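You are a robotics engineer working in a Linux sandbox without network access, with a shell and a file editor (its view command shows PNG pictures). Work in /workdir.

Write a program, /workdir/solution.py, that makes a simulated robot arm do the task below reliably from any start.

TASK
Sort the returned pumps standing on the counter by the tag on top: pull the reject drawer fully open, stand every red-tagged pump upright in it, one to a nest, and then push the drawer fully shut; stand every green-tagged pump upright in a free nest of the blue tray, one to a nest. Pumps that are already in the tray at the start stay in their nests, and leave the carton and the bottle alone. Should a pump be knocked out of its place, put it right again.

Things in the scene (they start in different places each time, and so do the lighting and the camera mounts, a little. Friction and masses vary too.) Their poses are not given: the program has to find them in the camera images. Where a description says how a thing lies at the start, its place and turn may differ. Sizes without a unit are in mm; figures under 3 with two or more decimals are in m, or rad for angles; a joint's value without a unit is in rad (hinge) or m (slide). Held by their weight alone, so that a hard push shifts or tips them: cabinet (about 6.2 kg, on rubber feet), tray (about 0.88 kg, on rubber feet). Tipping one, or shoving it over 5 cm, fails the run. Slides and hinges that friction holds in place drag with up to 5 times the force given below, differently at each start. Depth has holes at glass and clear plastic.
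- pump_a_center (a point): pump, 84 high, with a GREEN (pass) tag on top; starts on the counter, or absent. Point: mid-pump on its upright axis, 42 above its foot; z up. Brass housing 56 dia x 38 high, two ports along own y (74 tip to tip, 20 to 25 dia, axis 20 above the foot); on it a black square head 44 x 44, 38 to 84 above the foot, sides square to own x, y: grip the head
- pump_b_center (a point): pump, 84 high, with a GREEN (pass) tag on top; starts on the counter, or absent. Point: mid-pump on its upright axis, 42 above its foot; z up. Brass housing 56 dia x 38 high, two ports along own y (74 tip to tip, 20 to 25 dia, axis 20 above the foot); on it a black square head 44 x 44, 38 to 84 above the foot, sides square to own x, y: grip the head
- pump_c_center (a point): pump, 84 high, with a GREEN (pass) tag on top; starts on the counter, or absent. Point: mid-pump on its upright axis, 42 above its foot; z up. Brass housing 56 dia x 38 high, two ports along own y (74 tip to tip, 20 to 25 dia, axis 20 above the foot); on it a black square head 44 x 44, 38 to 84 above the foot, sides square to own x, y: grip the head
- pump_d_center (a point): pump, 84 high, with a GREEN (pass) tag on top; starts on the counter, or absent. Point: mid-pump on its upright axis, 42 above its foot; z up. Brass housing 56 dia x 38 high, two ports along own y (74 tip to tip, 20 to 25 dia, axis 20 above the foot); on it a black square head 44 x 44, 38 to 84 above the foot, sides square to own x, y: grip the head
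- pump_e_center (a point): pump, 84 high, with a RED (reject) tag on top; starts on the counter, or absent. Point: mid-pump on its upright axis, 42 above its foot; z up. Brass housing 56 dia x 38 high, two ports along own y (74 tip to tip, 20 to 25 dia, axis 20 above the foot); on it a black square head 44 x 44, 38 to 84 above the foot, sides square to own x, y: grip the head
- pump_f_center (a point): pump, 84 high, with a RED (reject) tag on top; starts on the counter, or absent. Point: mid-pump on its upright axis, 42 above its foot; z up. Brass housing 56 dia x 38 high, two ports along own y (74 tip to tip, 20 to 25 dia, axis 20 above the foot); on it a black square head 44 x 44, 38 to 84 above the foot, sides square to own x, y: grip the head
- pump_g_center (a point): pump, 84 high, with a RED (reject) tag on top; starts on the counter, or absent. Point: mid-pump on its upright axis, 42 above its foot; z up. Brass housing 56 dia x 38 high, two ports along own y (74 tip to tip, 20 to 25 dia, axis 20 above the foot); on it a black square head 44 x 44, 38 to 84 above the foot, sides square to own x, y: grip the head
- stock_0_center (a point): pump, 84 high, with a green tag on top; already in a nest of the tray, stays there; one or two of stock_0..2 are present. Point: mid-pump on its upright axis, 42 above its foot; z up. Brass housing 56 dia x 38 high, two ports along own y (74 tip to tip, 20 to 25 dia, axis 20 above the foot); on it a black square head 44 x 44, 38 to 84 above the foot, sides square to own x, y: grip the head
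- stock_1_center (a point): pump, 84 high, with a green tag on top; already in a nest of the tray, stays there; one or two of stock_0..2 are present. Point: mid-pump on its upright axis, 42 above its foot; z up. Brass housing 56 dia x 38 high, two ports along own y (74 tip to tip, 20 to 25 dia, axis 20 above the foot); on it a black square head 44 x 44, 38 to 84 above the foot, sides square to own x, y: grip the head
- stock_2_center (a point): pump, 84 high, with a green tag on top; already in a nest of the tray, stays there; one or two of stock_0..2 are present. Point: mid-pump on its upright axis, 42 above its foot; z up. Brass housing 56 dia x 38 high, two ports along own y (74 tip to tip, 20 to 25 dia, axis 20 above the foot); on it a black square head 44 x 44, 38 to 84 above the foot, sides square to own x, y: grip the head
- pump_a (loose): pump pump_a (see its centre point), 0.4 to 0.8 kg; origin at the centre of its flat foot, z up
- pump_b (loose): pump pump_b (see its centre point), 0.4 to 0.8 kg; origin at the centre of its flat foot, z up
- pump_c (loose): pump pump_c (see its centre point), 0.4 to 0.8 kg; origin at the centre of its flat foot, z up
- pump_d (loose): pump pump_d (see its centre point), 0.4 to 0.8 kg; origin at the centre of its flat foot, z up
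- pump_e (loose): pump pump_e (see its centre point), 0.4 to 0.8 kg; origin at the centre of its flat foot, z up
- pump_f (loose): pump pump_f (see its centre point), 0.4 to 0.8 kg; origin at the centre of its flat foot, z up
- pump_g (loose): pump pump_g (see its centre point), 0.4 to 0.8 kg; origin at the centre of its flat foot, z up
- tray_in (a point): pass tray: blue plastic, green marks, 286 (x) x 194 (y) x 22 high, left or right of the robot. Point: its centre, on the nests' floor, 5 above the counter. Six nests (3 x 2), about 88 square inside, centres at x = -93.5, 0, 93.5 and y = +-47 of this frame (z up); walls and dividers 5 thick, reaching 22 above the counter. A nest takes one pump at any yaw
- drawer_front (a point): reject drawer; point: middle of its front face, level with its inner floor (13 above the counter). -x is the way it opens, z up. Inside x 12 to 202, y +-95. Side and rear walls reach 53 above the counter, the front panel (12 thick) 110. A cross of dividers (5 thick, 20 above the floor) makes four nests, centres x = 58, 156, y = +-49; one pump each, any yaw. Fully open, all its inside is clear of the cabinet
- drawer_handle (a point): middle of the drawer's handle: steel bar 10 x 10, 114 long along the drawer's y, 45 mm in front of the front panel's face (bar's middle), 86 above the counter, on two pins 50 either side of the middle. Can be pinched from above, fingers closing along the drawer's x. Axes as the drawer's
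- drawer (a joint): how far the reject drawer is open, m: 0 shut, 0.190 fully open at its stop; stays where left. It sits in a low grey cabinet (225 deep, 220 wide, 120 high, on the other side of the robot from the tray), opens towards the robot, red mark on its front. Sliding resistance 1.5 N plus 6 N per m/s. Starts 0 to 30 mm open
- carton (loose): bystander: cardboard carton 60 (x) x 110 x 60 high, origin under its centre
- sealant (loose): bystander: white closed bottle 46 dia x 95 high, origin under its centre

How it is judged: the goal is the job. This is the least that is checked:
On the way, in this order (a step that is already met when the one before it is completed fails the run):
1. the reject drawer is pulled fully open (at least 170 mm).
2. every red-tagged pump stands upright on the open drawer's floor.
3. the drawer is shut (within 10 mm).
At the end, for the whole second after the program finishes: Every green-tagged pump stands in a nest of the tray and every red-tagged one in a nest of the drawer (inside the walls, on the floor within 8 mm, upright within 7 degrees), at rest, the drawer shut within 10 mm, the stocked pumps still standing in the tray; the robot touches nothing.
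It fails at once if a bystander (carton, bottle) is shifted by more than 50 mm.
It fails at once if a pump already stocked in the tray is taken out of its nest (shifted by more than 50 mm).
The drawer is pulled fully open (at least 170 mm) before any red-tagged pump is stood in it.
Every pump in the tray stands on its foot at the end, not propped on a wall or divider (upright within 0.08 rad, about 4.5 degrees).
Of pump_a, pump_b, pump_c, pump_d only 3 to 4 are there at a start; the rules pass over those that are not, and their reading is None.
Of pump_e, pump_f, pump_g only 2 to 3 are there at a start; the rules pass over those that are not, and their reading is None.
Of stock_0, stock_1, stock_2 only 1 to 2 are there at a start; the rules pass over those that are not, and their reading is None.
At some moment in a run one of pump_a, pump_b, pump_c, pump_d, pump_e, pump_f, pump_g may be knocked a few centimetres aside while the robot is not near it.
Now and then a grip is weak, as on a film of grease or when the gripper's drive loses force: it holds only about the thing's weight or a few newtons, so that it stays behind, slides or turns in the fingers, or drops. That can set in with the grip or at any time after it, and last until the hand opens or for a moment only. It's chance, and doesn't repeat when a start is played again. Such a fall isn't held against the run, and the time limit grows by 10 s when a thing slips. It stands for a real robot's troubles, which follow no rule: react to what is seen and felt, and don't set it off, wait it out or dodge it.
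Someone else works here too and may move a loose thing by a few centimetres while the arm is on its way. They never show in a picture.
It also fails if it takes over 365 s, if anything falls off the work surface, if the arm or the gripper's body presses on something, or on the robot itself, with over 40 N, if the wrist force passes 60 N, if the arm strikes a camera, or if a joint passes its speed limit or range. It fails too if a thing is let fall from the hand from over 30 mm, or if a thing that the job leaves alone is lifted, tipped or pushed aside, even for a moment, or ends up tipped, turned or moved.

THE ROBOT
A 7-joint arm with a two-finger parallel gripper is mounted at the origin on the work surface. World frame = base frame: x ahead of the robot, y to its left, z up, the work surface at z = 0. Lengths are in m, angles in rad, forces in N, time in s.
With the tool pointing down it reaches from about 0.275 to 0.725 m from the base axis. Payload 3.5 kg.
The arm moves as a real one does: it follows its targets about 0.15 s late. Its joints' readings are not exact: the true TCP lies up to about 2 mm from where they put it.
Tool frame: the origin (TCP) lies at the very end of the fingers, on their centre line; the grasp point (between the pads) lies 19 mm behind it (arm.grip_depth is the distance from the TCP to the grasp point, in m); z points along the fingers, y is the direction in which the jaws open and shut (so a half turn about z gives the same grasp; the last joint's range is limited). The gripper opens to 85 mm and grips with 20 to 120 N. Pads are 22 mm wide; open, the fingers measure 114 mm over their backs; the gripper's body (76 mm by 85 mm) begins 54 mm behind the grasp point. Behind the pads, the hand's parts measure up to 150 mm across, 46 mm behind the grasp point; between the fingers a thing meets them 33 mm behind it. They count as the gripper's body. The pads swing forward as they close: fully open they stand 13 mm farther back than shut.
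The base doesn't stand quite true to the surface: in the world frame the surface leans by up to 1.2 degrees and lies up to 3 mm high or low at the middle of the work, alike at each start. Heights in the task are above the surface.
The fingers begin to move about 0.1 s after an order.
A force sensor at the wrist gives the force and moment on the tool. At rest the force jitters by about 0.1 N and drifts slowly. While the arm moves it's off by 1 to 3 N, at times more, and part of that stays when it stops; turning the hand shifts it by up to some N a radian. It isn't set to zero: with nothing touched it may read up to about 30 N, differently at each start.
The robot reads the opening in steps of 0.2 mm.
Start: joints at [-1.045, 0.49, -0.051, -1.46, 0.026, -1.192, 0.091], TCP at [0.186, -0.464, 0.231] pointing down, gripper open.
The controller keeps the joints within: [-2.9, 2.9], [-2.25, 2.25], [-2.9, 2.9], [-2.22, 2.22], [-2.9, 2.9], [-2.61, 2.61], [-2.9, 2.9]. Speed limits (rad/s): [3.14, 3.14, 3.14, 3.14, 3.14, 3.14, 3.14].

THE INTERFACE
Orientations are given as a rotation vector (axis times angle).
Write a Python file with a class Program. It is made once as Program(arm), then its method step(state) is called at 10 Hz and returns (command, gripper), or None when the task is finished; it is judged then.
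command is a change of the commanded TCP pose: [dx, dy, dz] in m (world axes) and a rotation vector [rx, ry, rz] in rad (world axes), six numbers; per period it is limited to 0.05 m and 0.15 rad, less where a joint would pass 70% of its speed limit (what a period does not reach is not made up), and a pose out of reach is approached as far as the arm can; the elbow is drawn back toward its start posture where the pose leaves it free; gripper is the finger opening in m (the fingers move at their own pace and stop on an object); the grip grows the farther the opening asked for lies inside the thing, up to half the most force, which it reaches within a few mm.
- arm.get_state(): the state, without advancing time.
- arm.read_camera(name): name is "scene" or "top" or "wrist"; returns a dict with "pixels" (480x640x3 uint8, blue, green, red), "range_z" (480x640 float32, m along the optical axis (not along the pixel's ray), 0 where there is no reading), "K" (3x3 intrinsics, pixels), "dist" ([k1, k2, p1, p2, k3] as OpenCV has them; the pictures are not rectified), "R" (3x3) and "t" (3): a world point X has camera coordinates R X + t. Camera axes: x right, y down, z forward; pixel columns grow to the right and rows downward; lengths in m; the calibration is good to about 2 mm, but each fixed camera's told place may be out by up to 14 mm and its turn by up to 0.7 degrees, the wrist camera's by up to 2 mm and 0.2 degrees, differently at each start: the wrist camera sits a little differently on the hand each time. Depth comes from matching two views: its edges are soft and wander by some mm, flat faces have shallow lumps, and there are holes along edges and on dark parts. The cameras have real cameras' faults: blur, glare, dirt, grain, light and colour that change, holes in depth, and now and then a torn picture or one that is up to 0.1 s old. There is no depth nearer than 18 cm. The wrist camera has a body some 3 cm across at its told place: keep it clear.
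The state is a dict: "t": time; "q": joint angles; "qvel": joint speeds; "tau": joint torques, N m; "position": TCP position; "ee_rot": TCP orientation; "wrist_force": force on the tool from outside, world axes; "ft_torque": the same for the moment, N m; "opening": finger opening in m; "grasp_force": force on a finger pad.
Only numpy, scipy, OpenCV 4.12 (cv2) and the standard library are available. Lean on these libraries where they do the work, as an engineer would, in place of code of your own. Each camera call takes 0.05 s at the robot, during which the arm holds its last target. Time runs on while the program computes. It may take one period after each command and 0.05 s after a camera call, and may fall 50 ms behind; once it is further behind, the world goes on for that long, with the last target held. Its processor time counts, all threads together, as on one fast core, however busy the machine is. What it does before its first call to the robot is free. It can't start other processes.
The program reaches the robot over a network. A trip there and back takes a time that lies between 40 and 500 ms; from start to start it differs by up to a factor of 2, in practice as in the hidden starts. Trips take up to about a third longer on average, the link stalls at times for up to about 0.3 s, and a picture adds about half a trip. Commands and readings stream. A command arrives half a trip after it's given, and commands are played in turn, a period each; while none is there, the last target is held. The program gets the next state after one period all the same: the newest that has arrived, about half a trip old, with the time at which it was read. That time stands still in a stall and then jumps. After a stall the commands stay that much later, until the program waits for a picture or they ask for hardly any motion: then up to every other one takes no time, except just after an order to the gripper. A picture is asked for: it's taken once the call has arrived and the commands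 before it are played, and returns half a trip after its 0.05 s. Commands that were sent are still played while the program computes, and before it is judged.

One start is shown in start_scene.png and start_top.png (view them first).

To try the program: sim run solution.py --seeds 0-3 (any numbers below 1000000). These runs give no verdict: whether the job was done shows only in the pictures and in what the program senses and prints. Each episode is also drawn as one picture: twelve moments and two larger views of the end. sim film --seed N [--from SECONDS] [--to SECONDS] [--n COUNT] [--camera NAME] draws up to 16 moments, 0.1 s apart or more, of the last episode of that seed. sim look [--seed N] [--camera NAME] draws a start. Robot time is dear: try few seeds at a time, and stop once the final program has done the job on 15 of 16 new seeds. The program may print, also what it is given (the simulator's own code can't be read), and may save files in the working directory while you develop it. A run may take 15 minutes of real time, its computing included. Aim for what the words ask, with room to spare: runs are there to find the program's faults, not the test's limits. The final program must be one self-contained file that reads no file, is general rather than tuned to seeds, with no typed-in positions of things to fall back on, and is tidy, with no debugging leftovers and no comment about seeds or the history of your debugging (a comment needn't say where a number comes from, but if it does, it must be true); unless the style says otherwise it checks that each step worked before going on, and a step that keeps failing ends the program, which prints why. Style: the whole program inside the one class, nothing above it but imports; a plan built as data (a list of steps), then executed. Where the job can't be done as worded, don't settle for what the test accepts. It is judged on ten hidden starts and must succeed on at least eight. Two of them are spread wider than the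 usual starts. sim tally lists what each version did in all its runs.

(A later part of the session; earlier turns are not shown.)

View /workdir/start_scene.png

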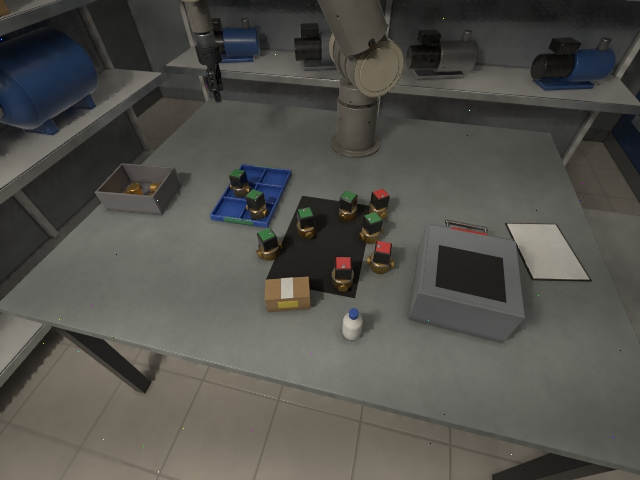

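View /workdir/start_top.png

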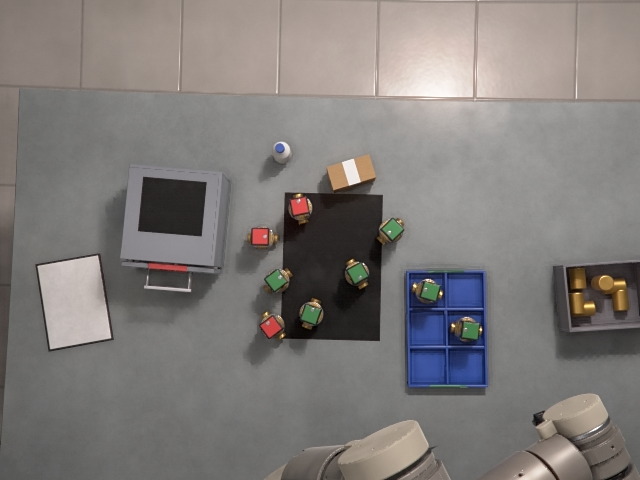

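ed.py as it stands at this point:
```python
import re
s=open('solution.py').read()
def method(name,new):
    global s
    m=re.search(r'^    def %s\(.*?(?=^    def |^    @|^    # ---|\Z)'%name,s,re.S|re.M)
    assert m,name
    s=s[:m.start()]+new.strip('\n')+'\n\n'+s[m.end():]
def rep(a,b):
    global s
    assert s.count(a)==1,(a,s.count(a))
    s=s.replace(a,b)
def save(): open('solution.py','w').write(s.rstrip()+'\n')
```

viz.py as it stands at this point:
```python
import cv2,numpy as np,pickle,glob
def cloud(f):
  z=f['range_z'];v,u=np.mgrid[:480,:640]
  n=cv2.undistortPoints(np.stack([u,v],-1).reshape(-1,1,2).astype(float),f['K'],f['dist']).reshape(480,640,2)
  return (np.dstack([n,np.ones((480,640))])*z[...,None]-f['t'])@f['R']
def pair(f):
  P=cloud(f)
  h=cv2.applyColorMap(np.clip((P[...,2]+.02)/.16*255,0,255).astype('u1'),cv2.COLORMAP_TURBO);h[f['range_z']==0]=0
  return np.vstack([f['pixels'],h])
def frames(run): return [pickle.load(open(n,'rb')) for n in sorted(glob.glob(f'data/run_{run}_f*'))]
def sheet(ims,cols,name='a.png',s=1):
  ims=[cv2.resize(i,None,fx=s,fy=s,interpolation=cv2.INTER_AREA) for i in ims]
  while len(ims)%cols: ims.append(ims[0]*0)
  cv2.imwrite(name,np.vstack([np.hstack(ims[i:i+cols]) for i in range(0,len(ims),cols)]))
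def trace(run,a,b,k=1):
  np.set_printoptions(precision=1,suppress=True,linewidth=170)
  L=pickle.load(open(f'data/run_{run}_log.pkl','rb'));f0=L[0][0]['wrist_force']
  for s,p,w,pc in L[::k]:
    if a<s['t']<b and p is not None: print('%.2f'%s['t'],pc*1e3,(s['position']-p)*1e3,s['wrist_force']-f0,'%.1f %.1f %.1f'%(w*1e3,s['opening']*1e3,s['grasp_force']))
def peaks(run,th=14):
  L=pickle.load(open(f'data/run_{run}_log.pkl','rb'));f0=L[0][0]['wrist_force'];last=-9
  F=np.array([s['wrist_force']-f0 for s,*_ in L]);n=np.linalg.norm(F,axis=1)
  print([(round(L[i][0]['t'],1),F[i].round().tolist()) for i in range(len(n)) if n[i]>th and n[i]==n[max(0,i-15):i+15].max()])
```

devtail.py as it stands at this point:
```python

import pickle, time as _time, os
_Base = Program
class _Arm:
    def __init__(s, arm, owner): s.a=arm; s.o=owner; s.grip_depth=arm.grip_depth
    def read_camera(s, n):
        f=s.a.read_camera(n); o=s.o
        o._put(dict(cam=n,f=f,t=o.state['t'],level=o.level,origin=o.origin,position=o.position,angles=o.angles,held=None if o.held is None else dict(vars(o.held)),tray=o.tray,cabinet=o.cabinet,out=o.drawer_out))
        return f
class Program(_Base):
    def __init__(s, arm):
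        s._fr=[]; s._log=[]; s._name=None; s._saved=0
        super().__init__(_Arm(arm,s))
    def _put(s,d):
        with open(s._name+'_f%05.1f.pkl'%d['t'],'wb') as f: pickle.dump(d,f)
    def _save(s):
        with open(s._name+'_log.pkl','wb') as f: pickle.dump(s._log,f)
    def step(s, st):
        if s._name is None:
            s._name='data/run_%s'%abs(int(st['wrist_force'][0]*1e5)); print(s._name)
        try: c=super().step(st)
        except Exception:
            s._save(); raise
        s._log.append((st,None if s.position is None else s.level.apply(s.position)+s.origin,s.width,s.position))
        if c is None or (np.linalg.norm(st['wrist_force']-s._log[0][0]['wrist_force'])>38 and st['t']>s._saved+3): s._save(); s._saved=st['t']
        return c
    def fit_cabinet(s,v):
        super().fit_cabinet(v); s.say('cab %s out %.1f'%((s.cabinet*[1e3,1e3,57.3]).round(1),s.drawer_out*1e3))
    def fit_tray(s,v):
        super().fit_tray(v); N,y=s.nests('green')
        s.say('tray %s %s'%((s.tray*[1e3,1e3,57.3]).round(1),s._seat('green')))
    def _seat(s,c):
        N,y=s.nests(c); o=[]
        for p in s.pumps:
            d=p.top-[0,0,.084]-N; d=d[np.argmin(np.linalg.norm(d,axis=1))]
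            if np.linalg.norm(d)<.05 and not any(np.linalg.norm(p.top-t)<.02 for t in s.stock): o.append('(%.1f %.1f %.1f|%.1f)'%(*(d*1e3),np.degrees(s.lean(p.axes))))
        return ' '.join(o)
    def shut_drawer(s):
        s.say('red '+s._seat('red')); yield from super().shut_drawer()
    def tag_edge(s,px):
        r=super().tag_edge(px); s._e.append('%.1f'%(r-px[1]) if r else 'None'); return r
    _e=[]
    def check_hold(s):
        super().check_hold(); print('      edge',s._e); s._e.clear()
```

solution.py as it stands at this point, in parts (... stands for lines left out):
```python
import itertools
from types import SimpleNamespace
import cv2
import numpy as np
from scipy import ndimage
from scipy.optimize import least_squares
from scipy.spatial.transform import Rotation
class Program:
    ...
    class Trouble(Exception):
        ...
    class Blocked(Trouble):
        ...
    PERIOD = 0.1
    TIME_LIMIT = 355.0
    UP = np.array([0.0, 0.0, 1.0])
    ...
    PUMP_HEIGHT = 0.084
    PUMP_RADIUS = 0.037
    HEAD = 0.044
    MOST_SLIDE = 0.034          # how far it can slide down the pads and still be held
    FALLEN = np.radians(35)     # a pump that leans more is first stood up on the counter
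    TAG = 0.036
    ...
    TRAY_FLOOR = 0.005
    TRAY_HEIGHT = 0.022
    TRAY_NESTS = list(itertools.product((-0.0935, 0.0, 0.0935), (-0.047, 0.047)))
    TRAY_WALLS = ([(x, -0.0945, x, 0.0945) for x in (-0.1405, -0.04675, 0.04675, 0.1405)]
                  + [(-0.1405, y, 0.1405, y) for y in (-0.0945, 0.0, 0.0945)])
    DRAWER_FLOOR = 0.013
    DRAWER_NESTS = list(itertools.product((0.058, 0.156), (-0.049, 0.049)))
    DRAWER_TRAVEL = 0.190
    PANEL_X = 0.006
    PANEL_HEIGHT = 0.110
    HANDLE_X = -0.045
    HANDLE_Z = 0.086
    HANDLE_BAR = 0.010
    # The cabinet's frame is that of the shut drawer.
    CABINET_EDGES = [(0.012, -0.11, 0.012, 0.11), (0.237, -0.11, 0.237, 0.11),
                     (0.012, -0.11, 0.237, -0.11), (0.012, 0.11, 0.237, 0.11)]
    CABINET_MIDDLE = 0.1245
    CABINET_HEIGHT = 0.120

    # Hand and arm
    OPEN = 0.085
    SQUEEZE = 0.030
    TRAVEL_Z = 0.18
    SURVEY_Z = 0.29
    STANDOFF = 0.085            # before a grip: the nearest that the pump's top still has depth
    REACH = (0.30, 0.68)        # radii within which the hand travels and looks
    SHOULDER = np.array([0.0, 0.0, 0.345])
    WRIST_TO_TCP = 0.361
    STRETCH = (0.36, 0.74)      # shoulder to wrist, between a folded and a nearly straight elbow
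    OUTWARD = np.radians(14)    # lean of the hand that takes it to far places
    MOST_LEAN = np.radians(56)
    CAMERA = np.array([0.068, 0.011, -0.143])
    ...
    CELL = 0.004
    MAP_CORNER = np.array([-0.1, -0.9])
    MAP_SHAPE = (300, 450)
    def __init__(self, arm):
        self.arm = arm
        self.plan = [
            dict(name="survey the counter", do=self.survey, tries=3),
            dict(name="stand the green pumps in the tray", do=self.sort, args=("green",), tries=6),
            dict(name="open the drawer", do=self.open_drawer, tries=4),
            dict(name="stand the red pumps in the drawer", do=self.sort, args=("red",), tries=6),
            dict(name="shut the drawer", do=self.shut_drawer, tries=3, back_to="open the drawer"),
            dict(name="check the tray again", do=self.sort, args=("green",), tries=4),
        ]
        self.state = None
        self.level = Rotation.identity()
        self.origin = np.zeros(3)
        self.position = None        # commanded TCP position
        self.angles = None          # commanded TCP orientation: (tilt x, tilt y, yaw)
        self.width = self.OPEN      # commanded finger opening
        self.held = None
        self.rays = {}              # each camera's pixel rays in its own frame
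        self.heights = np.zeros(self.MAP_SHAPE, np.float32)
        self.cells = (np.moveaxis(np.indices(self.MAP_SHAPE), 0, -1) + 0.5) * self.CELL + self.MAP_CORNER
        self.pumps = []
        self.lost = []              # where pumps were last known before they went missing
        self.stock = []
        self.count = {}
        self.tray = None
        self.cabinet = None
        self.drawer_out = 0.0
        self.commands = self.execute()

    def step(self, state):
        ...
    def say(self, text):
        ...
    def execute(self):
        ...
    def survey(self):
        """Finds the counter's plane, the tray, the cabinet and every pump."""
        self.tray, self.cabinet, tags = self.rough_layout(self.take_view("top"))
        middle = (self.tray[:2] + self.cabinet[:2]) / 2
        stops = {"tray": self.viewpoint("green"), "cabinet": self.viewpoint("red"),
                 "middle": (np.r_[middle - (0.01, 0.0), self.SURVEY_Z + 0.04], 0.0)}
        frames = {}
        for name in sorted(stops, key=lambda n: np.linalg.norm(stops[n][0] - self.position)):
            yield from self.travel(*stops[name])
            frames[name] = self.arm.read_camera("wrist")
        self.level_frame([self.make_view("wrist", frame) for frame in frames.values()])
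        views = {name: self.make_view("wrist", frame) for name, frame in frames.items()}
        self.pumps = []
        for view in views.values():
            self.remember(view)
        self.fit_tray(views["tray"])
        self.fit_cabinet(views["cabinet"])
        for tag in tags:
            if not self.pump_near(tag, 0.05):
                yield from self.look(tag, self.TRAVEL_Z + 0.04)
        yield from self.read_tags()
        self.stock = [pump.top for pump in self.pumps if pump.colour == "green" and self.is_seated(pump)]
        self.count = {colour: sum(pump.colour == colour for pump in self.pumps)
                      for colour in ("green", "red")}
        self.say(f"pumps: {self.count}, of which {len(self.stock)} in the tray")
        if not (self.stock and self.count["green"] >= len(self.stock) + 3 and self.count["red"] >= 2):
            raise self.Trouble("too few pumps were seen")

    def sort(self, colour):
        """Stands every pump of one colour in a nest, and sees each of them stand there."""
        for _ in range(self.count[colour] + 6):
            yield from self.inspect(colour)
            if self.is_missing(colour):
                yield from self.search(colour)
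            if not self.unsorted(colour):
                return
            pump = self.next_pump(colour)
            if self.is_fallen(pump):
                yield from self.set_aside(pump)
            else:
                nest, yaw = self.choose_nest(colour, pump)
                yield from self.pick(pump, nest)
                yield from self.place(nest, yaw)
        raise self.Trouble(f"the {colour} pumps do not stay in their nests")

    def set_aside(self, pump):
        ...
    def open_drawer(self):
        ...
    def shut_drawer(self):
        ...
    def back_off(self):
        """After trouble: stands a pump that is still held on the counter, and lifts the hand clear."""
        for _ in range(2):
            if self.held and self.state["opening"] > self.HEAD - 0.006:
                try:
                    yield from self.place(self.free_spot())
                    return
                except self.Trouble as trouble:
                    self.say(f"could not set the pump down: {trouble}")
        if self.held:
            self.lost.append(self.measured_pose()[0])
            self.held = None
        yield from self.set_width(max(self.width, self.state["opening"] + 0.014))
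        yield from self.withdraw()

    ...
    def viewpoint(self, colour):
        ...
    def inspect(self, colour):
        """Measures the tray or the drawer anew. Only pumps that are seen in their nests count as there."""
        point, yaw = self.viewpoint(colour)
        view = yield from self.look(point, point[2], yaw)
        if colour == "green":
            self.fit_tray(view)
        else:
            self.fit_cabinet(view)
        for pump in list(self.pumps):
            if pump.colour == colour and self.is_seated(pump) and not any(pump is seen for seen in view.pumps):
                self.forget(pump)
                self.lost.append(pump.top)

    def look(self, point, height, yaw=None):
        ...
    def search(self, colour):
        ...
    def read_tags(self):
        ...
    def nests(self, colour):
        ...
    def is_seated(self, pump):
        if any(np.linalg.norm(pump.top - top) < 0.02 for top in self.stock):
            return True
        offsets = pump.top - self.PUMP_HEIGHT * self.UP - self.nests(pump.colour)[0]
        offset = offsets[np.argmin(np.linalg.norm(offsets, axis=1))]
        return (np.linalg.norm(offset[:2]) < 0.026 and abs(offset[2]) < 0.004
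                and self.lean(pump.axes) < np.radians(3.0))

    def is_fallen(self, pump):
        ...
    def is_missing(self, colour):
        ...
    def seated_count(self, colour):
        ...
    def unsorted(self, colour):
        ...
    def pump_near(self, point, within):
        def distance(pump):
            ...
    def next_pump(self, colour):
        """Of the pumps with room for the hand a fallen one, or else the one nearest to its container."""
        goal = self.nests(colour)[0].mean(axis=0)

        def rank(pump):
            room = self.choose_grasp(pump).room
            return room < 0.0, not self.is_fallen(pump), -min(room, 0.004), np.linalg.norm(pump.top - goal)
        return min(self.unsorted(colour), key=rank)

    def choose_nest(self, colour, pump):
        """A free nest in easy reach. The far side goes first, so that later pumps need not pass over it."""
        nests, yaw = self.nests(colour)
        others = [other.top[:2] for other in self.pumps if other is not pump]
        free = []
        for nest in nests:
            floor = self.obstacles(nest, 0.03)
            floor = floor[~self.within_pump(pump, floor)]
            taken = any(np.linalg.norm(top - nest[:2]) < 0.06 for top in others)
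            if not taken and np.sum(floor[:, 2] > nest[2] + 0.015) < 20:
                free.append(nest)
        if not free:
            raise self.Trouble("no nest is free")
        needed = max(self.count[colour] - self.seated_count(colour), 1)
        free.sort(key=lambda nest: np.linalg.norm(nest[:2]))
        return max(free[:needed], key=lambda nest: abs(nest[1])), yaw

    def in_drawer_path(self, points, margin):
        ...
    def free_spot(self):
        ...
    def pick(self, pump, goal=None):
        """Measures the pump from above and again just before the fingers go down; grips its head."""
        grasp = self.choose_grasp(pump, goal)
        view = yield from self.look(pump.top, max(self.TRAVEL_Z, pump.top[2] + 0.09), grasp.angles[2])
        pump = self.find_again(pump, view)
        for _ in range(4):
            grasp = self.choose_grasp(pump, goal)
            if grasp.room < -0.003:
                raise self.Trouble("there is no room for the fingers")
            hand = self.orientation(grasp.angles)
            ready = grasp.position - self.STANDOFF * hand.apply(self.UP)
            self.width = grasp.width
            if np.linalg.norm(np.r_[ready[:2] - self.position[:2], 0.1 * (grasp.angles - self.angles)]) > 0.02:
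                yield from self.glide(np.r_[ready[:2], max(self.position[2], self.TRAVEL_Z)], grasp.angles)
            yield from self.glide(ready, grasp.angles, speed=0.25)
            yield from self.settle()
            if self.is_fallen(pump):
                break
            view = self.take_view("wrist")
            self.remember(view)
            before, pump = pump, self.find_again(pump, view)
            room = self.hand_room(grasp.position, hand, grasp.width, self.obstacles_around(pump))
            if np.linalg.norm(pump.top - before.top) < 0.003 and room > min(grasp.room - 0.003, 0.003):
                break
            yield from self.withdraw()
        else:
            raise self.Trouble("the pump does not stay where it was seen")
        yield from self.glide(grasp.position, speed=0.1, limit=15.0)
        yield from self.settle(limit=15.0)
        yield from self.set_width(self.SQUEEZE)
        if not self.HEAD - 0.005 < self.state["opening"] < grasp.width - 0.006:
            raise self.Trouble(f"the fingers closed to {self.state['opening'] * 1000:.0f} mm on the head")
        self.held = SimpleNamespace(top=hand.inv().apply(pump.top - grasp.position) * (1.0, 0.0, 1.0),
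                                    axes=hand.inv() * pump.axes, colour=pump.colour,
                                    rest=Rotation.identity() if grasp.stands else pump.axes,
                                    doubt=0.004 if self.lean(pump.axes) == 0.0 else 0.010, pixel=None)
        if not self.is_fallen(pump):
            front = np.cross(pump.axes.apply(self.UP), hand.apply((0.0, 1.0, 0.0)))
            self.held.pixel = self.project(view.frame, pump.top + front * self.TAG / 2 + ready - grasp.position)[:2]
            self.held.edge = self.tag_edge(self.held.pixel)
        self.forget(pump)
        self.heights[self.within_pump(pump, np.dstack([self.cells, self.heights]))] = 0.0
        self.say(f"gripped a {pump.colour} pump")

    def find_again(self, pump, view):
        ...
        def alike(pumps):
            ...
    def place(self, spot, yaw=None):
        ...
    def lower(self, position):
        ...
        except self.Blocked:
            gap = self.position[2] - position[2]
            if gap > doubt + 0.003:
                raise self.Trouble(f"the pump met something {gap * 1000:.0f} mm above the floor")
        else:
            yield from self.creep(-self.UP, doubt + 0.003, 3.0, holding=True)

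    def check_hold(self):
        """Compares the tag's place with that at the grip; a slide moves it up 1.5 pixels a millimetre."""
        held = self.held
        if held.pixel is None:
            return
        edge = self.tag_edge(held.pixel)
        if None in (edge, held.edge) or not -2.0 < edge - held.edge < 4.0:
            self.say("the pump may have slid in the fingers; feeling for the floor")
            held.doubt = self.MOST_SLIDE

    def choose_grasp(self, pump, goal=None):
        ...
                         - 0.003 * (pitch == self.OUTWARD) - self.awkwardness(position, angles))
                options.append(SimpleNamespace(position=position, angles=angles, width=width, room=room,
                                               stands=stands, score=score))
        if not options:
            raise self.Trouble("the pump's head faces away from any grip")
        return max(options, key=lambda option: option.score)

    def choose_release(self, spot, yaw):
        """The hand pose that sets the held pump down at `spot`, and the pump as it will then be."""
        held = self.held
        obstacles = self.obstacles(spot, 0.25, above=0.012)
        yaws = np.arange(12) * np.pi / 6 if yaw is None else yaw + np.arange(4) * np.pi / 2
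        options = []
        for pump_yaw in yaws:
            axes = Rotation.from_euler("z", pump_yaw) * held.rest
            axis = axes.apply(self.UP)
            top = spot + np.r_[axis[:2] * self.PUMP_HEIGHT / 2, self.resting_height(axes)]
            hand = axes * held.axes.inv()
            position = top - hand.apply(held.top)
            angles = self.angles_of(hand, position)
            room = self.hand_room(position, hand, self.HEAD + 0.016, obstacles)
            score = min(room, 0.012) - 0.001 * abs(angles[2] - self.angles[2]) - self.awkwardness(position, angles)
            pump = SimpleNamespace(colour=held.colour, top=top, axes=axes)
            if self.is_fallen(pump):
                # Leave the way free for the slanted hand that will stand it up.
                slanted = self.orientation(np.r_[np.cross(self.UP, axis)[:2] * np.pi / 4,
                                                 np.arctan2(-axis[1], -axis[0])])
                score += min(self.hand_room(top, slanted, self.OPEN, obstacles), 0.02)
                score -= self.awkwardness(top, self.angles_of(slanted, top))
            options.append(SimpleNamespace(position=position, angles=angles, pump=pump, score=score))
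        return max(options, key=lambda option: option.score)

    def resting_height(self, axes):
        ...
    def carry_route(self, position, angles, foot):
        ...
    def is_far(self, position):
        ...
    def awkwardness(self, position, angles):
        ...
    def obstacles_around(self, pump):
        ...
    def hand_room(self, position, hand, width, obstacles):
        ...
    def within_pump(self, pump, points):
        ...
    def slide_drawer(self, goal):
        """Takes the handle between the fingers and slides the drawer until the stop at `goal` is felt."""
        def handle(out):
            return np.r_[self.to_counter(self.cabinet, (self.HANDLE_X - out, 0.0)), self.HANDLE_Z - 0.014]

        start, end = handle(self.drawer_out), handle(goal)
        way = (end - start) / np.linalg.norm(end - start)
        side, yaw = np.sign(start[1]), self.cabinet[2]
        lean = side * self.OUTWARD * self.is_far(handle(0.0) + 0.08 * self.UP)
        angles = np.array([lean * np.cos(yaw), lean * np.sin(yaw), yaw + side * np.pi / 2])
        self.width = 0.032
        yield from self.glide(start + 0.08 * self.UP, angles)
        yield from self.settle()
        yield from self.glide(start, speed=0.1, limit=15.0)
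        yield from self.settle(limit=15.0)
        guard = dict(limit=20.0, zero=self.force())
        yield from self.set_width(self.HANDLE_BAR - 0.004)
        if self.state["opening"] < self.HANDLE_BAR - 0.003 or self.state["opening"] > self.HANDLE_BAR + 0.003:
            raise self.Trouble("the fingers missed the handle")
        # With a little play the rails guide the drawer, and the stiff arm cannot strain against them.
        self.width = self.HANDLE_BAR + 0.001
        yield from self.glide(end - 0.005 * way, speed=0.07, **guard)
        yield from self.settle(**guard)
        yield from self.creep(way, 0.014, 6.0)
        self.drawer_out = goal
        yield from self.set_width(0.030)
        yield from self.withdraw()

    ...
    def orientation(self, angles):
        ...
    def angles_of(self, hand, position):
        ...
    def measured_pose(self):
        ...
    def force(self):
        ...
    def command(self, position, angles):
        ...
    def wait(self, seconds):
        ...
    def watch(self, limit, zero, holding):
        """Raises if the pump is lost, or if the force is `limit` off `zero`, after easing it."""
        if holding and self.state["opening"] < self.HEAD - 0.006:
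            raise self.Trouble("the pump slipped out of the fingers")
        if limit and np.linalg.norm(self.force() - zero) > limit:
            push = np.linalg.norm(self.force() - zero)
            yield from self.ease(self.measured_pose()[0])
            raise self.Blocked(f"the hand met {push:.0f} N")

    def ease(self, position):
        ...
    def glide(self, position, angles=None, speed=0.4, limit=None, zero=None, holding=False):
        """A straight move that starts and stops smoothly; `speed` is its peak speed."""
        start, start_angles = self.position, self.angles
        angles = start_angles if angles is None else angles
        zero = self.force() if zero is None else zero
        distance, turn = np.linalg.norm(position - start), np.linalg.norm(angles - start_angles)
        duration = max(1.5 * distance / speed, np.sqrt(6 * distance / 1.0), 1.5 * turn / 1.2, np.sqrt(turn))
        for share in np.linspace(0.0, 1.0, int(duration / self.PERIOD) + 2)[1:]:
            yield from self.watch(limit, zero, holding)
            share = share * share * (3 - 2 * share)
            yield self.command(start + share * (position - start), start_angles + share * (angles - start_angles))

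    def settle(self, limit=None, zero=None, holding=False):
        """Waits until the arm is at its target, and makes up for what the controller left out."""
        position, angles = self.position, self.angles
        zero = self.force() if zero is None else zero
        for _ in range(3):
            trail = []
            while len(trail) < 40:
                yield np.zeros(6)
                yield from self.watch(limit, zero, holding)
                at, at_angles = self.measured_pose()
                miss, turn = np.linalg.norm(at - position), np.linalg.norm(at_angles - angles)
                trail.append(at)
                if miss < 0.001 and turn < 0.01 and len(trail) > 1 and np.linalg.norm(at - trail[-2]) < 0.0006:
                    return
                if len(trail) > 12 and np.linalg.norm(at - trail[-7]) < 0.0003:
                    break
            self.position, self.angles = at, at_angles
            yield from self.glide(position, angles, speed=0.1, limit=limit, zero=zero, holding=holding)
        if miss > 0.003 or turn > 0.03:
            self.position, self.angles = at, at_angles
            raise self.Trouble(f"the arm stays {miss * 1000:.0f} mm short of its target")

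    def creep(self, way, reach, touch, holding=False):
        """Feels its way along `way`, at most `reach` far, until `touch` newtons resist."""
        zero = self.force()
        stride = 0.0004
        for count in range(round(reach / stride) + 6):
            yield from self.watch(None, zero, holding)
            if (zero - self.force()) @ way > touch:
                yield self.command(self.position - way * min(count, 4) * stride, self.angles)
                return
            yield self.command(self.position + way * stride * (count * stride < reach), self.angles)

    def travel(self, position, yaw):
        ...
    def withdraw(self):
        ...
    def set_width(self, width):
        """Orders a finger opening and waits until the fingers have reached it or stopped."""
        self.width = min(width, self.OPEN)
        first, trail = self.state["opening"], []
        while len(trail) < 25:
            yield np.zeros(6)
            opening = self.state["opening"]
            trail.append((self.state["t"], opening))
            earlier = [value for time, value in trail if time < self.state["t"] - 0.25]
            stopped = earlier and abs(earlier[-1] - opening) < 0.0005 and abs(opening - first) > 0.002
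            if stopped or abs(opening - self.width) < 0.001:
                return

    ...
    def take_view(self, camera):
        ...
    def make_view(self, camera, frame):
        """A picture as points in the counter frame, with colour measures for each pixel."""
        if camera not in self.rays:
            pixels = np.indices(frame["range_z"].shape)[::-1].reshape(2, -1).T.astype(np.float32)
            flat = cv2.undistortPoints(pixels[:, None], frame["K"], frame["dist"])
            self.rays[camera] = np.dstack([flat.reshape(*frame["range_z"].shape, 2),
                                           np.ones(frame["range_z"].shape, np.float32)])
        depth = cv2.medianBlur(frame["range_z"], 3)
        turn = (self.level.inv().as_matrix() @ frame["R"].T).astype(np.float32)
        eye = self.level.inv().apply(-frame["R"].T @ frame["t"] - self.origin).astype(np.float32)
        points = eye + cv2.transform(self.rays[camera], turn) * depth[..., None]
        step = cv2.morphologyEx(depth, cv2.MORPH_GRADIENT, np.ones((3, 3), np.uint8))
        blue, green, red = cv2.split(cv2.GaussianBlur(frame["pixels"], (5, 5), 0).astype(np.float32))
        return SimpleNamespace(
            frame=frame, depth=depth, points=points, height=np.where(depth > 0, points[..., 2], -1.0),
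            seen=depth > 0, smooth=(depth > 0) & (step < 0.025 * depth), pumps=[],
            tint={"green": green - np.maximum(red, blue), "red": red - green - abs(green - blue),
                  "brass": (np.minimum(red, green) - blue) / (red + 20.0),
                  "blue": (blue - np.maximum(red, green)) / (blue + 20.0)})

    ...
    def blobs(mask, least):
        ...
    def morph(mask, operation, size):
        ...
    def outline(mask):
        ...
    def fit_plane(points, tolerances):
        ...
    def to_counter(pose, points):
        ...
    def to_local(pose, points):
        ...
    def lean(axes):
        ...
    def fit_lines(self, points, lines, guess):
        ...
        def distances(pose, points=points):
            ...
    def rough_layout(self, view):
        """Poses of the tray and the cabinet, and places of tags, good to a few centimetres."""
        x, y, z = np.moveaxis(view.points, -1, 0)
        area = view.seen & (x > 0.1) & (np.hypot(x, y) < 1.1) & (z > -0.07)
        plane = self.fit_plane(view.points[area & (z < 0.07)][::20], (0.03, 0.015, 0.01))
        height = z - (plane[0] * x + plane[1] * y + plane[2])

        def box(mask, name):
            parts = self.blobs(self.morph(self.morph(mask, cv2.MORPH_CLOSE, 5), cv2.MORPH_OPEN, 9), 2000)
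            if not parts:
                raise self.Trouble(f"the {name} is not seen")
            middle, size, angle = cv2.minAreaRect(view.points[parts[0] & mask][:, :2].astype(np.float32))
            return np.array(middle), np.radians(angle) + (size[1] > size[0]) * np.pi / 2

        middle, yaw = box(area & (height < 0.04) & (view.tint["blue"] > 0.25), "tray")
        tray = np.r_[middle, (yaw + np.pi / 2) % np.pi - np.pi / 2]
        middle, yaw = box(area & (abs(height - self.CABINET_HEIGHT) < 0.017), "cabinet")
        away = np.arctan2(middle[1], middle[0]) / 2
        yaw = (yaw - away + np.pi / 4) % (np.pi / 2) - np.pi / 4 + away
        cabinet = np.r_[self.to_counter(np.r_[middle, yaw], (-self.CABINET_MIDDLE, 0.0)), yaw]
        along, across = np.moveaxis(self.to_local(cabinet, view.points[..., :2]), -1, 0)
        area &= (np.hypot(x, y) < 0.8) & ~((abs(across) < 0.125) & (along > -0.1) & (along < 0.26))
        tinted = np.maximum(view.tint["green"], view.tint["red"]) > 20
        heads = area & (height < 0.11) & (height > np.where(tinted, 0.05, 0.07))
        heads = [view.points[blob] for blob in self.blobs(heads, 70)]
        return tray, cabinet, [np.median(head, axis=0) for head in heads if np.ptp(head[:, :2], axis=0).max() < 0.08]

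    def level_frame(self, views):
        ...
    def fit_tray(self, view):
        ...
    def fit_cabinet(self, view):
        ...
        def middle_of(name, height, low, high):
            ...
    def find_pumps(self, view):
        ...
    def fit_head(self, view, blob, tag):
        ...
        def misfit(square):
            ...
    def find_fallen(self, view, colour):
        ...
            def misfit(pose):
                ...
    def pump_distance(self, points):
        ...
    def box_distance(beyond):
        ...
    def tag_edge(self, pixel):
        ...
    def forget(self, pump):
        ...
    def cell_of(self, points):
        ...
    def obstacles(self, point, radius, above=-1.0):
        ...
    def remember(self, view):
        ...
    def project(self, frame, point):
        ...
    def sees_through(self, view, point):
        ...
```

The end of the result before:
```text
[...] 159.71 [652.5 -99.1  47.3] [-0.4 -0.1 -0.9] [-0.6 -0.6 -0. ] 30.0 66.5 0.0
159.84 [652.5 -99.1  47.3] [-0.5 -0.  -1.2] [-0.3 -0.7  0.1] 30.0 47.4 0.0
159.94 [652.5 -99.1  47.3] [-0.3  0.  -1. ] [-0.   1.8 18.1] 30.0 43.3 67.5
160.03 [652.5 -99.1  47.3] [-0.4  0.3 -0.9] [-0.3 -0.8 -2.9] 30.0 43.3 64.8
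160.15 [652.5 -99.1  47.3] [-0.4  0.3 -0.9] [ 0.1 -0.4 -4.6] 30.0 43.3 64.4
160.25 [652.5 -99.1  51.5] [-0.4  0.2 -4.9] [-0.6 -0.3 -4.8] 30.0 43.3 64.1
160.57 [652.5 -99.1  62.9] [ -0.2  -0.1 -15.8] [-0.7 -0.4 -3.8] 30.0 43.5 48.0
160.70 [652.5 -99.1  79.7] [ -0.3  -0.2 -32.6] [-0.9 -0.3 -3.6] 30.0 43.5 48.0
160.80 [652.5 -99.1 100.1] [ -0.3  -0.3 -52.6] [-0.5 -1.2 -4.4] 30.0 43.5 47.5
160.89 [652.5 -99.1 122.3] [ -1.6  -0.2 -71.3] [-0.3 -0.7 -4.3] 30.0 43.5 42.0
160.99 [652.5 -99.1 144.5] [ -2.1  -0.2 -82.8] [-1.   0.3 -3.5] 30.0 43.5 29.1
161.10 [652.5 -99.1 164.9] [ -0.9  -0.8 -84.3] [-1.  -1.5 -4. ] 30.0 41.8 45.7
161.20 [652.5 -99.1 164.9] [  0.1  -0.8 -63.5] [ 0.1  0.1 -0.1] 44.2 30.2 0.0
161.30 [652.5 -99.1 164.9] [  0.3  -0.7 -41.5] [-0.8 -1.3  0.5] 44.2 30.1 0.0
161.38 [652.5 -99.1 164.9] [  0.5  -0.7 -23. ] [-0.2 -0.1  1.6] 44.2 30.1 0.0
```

```bash
cd /workdir; python3 - <<'E'
from ed import *
import ed
# tag edge
method('tag_edge','''
    def tag_edge(self, view):
        """The picture row at which the held pump's head gives way to its tag; None if that is not seen.

        The edge is one of colour or, where glare has taken the colour, of brightness.
        """
        column, row = np.round(self.held.pixel).astype(int)
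        window = np.s_[row - 16:row + 17, column - 40:column + 41]
        for image, least in ((view.tint[self.held.colour], 3.0), (view.frame["pixels"].max(axis=2), 8.0)):
            profile = np.maximum(np.median(image[window], axis=1), 0.0)
            rise = ndimage.gaussian_filter1d(profile, 1.5, order=1, mode="nearest")
            if rise.max() > least:
                return row + np.average(np.arange(-16, 17), weights=np.maximum(rise - 0.7 * rise.max(), 0.0))
        return None
''')
rep("def check_hold(self):","def check_hold(self, view):")
rep("edge = self.tag_edge(held.pixel)","edge = self.tag_edge(view)")
rep('''self.held.edge = self.tag_edge(self.held.pixel)''','''self.held.edge = self.tag_edge(self.take_view("wrist"))''')
rep('''        self.forget(pump)
        self.heights[self.within''','''        yield from self.wait(self.PERIOD)
        if self.state["grasp_force"] < self.FIRM:
            self.held = None
            raise self.Trouble(f"the grip has only {self.state['grasp_force']:.0f} N")
        self.forget(pump)
        self.heights[self.within''')
rep('''    SQUEEZE = 0.030
''','''    SQUEEZE = 0.030
    FIRM = 50.0                 # N on a pad; a sound grip has about 60
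''')
method('place','''
    def place(self, spot, colour=None):
        """Carries the held pump to `spot`, on the counter or in a nest for `colour`, and sets it down."""
        release = self.choose_release(spot, colour)
        for point, turn in self.carry_route(release.position, release.angles, spot):
            yield from self.glide(point, turn, speed=0.25, holding=True)
        yield from self.settle(holding=True)
        view = self.take_view("wrist")
        self.check_hold(view)
        moved = spot if colour is None else self.follow_nest(view, spot, colour)
        if moved is not spot:
            self.say("the nest has been moved; following it")
            release = self.choose_release(moved, colour)
            yield from self.glide(np.r_[release.position[:2], self.position[2]], release.angles, holding=True)
            yield from self.settle(holding=True)
        yield from self.lower(release.position)
        self.pumps.append(release.pump)
        self.held = None
        yield from self.set_width(self.state["opening"] + 0.016)
        yield from self.withdraw()
        return release.pump

    def follow_nest(self, view, nest, colour):
        """Where a nest is by the walls seen past the held pump: `nest` itself unless it has been moved."""
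        if colour == "green":
            old = self.tray
            new, share = self.fit_walls(view, old, self.TRAY_WALLS, 0.014, self.TRAY_HEIGHT + 0.004)
        else:
            old = self.drawer_pose()
            new, share = self.fit_walls(view, old, self.DRAWER_WALLS, self.DRAWER_FLOOR + 0.012, 0.06)
        moved = np.r_[self.to_counter(new, self.to_local(old, nest[:2])), nest[2]]
        if share < 0.6 or np.linalg.norm(moved - nest) < 0.005:
            return nest
        if colour == "green":
            self.tray = new
        else:
            self.cabinet = np.r_[self.to_counter(new, (self.drawer_out, 0.0)), new[2]]
        return moved
''')
rep('''                nest, yaw = self.choose_nest(colour, pump)
                yield from self.pick(pump, nest)
                yield from self.place(nest, yaw)
''','''                nest = self.choose_nest(colour, pump)
                yield from self.pick(pump, nest)
                yield from self.place(nest, colour)
''')
method('nests','''
    def drawer_pose(self):
        return np.r_[self.to_counter(self.cabinet, (-self.drawer_out, 0.0)), self.cabinet[2]]

    def container(self, colour):
        return self.tray if colour == "green" else self.drawer_pose()

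    def nests(self, colour):
        """The middles of the nests' floors."""
        places, floor = {"green": (self.TRAY_NESTS, self.TRAY_FLOOR),
                         "red": (self.DRAWER_NESTS, self.DRAWER_FLOOR)}[colour]
        return np.c_[self.to_counter(self.container(colour), places), np.full(len(places), floor)]
''')
ed.s=ed.s.replace("self.nests(pump.colour)[0]","self.nests(pump.colour)").replace("self.nests(colour)[0]","self.nests(colour)")
rep('''        nests, yaw = self.nests(colour)
''','')
rep("for nest in nests:","for nest in self.nests(colour):")
rep("abs(nest[1])), yaw","abs(nest[1]))")
rep("def choose_release(self, spot, yaw):","def choose_release(self, spot, colour):")
rep("if yaw is None else yaw + np.arange(4)","if colour is None else self.container(colour)[2] + np.arange(4)")
rep('''    DRAWER_TRAVEL =''','''    DRAWER_WALLS = ([(x, -0.096, x, 0.096) for x in (0.012, 0.107, 0.203)]
                    + [(0.012, y, 0.203, y) for y in (-0.096, 0.0, 0.096)])
    DRAWER_TRAVEL =''')
rep('''    # The cabinet's frame''','''    HANDLE_LINES = [(-0.045, -0.057, -0.045, 0.057), (-0.045, -0.05, 0.0, -0.05), (-0.045, 0.05, 0.0, 0.05),
                    (0.0, -0.105, 0.0, 0.105)]
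    # The cabinet's frame''')
method('fit_tray','''
    def fit_walls(self, view, guess, lines, low, high):
        """Fits lines to what is seen near them between two heights, leaving out the known pumps."""
        points = view.points[(view.height > low) & (view.height < high)]
        for pump in self.pumps:
            points = points[~self.within_pump(pump, points)]
        corners = np.reshape(lines, (-1, 2))
        local = self.to_local(guess, points[:, :2])
        near = ((local > corners.min(axis=0) - 0.045) & (local < corners.max(axis=0) + 0.045)).all(axis=1)
        return self.fit_lines(points[near, :2], lines, guess)

    def fit_tray(self, view):
        pose, share = self.fit_walls(view, self.tray, self.TRAY_WALLS, 0.014, self.TRAY_HEIGHT + 0.004)
        if share < 0.6:
            raise self.Trouble("the tray's walls are not made out")
        self.tray = pose
''')
rep('''        yield from self.glide(start + 0.08 * self.UP, angles)
        yield from self.settle()
''','''        yield from self.glide(start + 0.07 * self.UP, angles)
        yield from self.settle()
        seen, share = self.fit_walls(self.take_view("wrist"), self.drawer_pose(), self.HANDLE_LINES,
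                                     self.HANDLE_Z, self.HANDLE_Z + 0.008)
        if share > 0.6 and np.linalg.norm(self.to_counter(seen, (self.HANDLE_X, 0.0)) - start[:2]) > 0.007:
            raise self.Trouble("the handle is no longer where it was seen")
''')
rep('''        yield from self.creep(way, 0.014, 6.0)
        self.drawer_out = goal
''','''        yield from self.creep(way, 0.014, 6.0, limit=20.0)
        self.drawer_out = goal
''')
rep("def creep(self, way, reach, touch, holding=False):","def creep(self, way, reach, touch, limit=None, holding=False):")
rep("self.watch(None, zero, holding)","self.watch(limit, zero, holding)")
rep("yield from self.ease(self.measured_pose()[0])","yield from self.give_way()")
method('ease','''
    def give_way(self):
        """Takes the target to where the hand is, so that the arm stops pressing, and waits for that."""
        position, angles = self.measured_pose()
        start, start_angles = self.position, self.angles
        periods = int(max(np.linalg.norm(position - start) / 0.03, np.linalg.norm(angles - start_angles) / 0.05)) + 1
        for share in np.arange(1, periods + 1) / periods:
            yield self.command(start + share * (position - start), start_angles + share * (angles - start_angles))
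        yield from self.wait(0.8)
''')
method('settle','''
    def settle(self, limit=None, zero=None, holding=False):
        """Waits until the arm is at its target. With nothing near (no `limit`), makes up for any shortfall."""
        position, angles = self.position, self.angles
        zero = self.force() if zero is None else zero
        for attempt in range(3):
            trail = []
            while len(trail) < 40 and not (len(trail) > 12 and np.linalg.norm(trail[-1] - trail[-7]) < 0.0003):
                yield np.zeros(6)
                yield from self.watch(limit, zero, holding)
                at, at_angles = self.measured_pose()
                miss, turn = np.linalg.norm(at - position), np.linalg.norm(at_angles - angles)
                trail.append(at)
                if miss < 0.0012 and turn < 0.01 and len(trail) > 1 and np.linalg.norm(at - trail[-2]) < 0.0006:
                    return
            if limit:
                if miss < 0.003 and turn < 0.03:
                    return
                yield from self.give_way()
                raise self.Blocked("something holds the hand off its course")
            self.position, self.angles = at, at_angles
            if attempt < 2:
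                yield from self.glide(position, angles, speed=0.1, holding=holding)
        if miss > 0.003 or turn > 0.03:
            raise self.Trouble(f"the arm stays {miss * 1000:.0f} mm short of its target")
''')
rep('''        self.width = min(width, self.OPEN)
        first, trail = self.state["opening"], []
        while len(trail) < 25:
            yield np.zeros(6)
            opening = self.state["opening"]
''','''        width = min(width, self.OPEN)
        first, trail = self.state["opening"], []
        while len(trail) < 25:
            # Opening by degrees lets a hand that is under strain spring back slowly.
            self.width = min(width, max(self.width, first) + 0.004)
            yield np.zeros(6)
            opening = self.state["opening"]
''')
rep("if stopped or abs(opening - self.width) < 0.001:","if self.width == width and (stopped or abs(opening - width) < 0.001):")
rep('''(blue - np.maximum(red, green)) / (blue + 20.0)''','''(blue - red) / (blue + 20.0)''')
rep('''        middle, yaw = box(area & (height < 0.04) & (view.tint["blue"] > 0.25), "tray")
''','''        low = area & (height < 0.04)
        usual, bluest = np.percentile(view.tint["blue"][low], (50, 98))
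        middle, yaw = box(low & (view.tint["blue"] > (usual + bluest) / 2), "tray")
''')
rep('''        self.tray, self.cabinet, tags = self.rough_layout(self.take_view("top"))
''','''        self.tray, self.cabinet, tags = self.rough_layout(self.take_view(next(self.overviews)))
''')
rep('''        self.held = None
        self.rays''','''        self.held = None
        self.overviews = itertools.cycle(("top", "scene"))
        self.rays''')
save()
s=open('devtail.py').read()
s=s.replace("N,y=s.nests","N=s.nests")
s=s[:s.index('    def tag_edge')]+'''    def tag_edge(s,v):
        r=super().tag_edge(v); s._e.append('%.1f'%(r-s.held.pixel[1]) if r else 'None'); return r
    _e=[]
    def check_hold(s,v):
        super().check_hold(v); print('      edge',s._e); s._e.clear()
    def fit_walls(s,v,g,l,a,b):
        r=super().fit_walls(v,g,l,a,b)
        if s.held or l is s.HANDLE_LINES: print('      walls %.1f %.1f %.1f %.2f'%(*((r[0]-g)*[1e3,1e3,57.3]),r[1]))
        return r
    def say(s,t):
        super().say(t)
        if 'trouble' in t: s._save()
'''
open('devtail.py','w').write(s)
E
cat > off7.py <<'E'
from viz import *
import solution,sys
from types import SimpleNamespace as NS
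np.set_printoptions(precision=1,suppress=True,linewidth=170)
runs=sorted({n.split('_')[1] for n in glob.glob('data/run_*')})
sc=[1e3,1e3,57.3]
for fr in [pickle.load(open(glob.glob('data/r1*')[0],'rb'))[0]]:
  p=solution.Program(NS(grip_depth=.0187))
  for c,f,s in fr[:2]: r=p.rough_layout(p.make_view(c,f));print(c,r[0]*sc,r[1]*sc,len(r[2]))
d=pickle.load(open(glob.glob('data/s0*')[0],'rb'))
for c in('top','scene'): p=solution.Program(None);r=p.rough_layout(p.make_view(c,d[c]));print(c,r[0]*sc,r[1]*sc,len(r[2]))
for run in runs:
  p=solution.Program(NS(grip_depth=.0187));F=frames(run);last=None
  r=p.rough_layout(p.make_view('top',F[0]['f']));print(run,r[0]*sc,r[1]*sc,len(r[2]),end='')
  if F[-1]['tray'] is None: print();continue
  print('  err',(r[0]-F[-1]['tray'])*sc,(r[1]-F[-1]['cabinet'])*sc)
  p.level,p.origin=F[-1]['level'],F[-1]['origin'];E=[];W=[];T=[]
  for d in F[1:]:
    v=p.make_view('wrist',d['f']);p.tray,p.cabinet,p.drawer_out=d['tray'],d['cabinet'],d['out']
    if not d['held']:
        last=None;p.remember(v)
        if np.linalg.norm(d['position']-np.r_[p.tray[:2],.25])<.02: q,sh=p.fit_walls(v,p.tray,p.TRAY_WALLS,.014,.026);T.append(round(float(sh),2))
        continue
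    if d['position'][2]<.1:
        h=p.orientation(d['angles']);top=d['position']+h.apply(d['held']['top']);ax=(h*d['held']['axes']).apply([0,0,1])
        p.held=NS(colour=d['held']['colour'],pixel=p.project(d['f'],top+np.cross(ax,h.apply([0,1,0]))*.018)[:2]);last=p.tag_edge(v)
    elif last:
        e=p.tag_edge(v);E.append(e and round(float(e-last),1));c=d['held']['colour'];old=p.container(c)
        n=min(p.nests(c),key=lambda n:np.linalg.norm(n-d['position']));out=[]
        for off in ([0,0,0],[.02,-.015,.05],[-.025,.02,-.05]):
          g=old+off
          q,sh=p.fit_walls(v,g,*((p.TRAY_WALLS,.014,.026) if c=='green' else (p.DRAWER_WALLS,.025,.06)))
          out.append('%.0f(%.1f)'%(1e3*np.linalg.norm(p.to_counter(q,p.to_local(old,n[:2]))-n[:2]),sh))
        W.append(c[0]+','.join(out))
  print('    edge',E,'\n    ',*W,'\n    tray',T)
E
python3 off7.py
```

```text
top [ 409.5 -350.3   -3.3] [519.5 378.8  -1.8] 8
scene [ 386.8 -345.6   -3.6] [491.5 390.1  -4.5] 8
top [ 533.7 -380.     1.3] [557.6 403.5  -2.5] 8
Traceback (most recent call last):
  File "/workdir/off7.py", line 11, in <module>
    for c in('top','scene'): p=solution.Program(None);r=p.rough_layout(p.make_view(c,d[c]));print(c,r[0]*sc,r[1]*sc,len(r[2]))
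                                                        ~~~~~~~~~~~~~~^^^^^^^^^^^^^^^^^^^^^
  File "/workdir/solution.py", line 898, in rough_layout
    middle, yaw = box(low & (view.tint["blue"] > (usual + bluest) / 2), "tray")
                  ~~~^^^^^^^^^^^^^^^^^^^^^^^^^^^^^^^^^^^^^^^^^^^^^^^^^^^^^^^^^^
  File "/workdir/solution.py", line 892, in box
    raise self.Trouble(f"the {name} is not seen")
solution.Program.Trouble: the tray is not seen
```

```bash
cd /workdir; python3 - <<'E'
from ed import *
rep("(50, 98))","(50, 99))")
rep('> (usual + bluest) / 2), "tray")','> usual + 0.4 * (bluest - usual)), "tray")')
rep("cv2.MORPH_OPEN, 9), 2000)","cv2.MORPH_OPEN, 9), 1000)")
save()
E
python3 off7.py
```

```text
top [ 409.  -351.    -3.4] [519.5 378.8  -1.8] 8
scene [ 386.8 -345.6   -3.6] [491.5 390.1  -4.5] 8
top [ 534.3 -379.7    1.5] [557.6 403.5  -2.5] 8
scene [ 493.  -379.6    2.5] [519.2 404.9  -3.7] 7
128141 [528.6 258.2   2.5] [ 540.6 -386.1   -0.9] 7  err [8.  0.9 0.3] [ 8.2 -5.2  1. ]
    edge [1.2, 2.6, 2.1, 0.7, 0.8, 1.2] 
     g1(1.0),1(1.0),1(1.0) g1(1.0),1(1.0),1(1.0) g1(1.0),1(1.0),1(1.0) g0(1.0),0(1.0),0(1.0) r3(0.9),3(0.9),3(0.9) r3(0.9),3(0.9),3(0.9) 
    tray [0.99, 0.99, 0.98, 0.99, 0.99, 0.98, 0.98, 0.98, 0.99]
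166024 [ 474.4 -332.8    2.2] [629.4 337.3  -2.6] 9  err [ 1.1  4.8 -0.2] [ 4.   8.4 -0.1]
    edge [0.2, 0.2, 1.0, -0.3, 0.3, 1.8, 0.9] 
     g1(1.0),1(1.0),1(1.0) g1(1.0),1(1.0),1(1.0) g0(1.0),0(1.0),0(1.0) g0(1.0),0(1.0),0(1.0) r3(0.9),3(0.9),3(0.9) r3(0.9),3(0.9),3(0.9) r3(0.9),2(0.9),2(0.9) 
    tray [0.98, 0.99, 0.99, 0.98, 0.98, 0.98, 0.98, 0.98]
17790 [ 468.9 -366.3   -0.6] [614.5 333.2   2.7] 8  err [  1.8 -12.8   0.3] [  4.6 -12.3   0.7]
    edge [0.9, -0.0, 0.3, 0.8, 0.3] 
     g0(1.0),0(1.0),0(1.0) g1(1.0),1(1.0),1(1.0) g0(1.0),0(1.0),0(1.0) r2(0.9),2(0.9),2(0.9) r2(0.9),2(0.9),2(0.9) 
    tray [0.98, 0.99, 0.98, 0.99, 0.98]
215354 [ 464.5 -337.3   -1.7] [540.6 279.7   0.4] 10  err [  2.1 -10.5  -0.6] [ 0.5 -5.3  1.4]
    edge [1.9, 0.2, 1.9, 2.0, 0.8, 0.9, 1.3] 
     g0(1.0),0(1.0),0(1.0) g2(0.9),2(1.0),2(0.9) g1(1.0),1(1.0),1(1.0) g1(1.0),1(1.0),1(1.0) r2(0.9),2(0.9),2(0.9) r2(0.9),2(0.9),2(0.9) r2(0.9),2(0.9),2(0.9) 
    tray [0.99, 0.98, 0.99, 0.97, 0.97, 0.99, 0.99, 0.98, 0.98, 0.98, 0.97, 0.98]
227227 [537.  375.5   2.1] [ 545.9 -348.2    2.3] 8
248568 [ 534.7 -381.5    1.1] [557.6 408.5  -3.5] 8  err [ 8.4 -1.3 -0.5] [16.1  8.2 -0.2]
    edge [1.7, 2.0, 0.9, 1.7, 0.7] 
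     g0(1.0),0(1.0),0(1.0) g4(0.9),4(0.9),4(0.9) g0(1.0),0(1.0),0(1.0) r1(0.9),1(0.9),2(0.9) r2(0.9),2(0.9),2(0.9) 
    tray [0.98, 0.98, 0.98, 0.98, 0.98, 0.97]
55667 [473.  376.3  -0.7] [ 585.  -255.1    2.3] 8  err [-10.3  23.    0.1] [-6.6 24.6 -1.2]
    edge [0.1, 0.7, 0.0, -0.1, 0.9] 
     g2(1.0),2(1.0),2(1.0) g3(0.9),3(0.9),3(0.9) g0(1.0),0(1.0),0(1.0) r3(0.9),3(0.9),3(0.9) r3(0.9),2(0.9),3(0.9) 
    tray [0.99, 0.99, 0.99, 0.99, 0.98, 0.98]
558037 [ 441.7 -274.3   -2.6] [626.1 380.7  -3.2] 9  err [-6.9  6.6 -0.5] [-0.1  8.4 -0.4]
    edge [1.2, 1.5, 1.0, 0.9, 0.8, 1.6] 
     g1(1.0),1(0.9),1(1.0) g0(1.0),0(1.0),0(1.0) g1(1.0),1(1.0),1(1.0) g2(1.0),2(1.0),2(0.9) r2(0.9),2(0.9),2(0.9) r2(0.9),2(0.9),2(0.9) 
    tray [0.98, 0.98, 0.97, 0.99, 0.98, 0.97, 0.97, 0.96]
85853 [607.  329.4  -3.6] [ 532.5 -247.8   -3.7] 7  err [ 5.   5.1 -0.4] [-0.6  3.6 -2. ]
    edge [0.4, 0.8, 0.0, 1.0, 0.3] 
     g0(1.0),0(1.0),0(1.0) g1(1.0),1(0.9),1(1.0) g0(1.0),0(1.0),0(1.0) r1(0.9),1(0.9),1(0.9) r1(0.9),1(0.9),1(0.9) 
    tray [0.98, 0.98, 0.99, 0.97, 0.98, 0.96, 0.98, 0.97, 0.97, 0.98]
```

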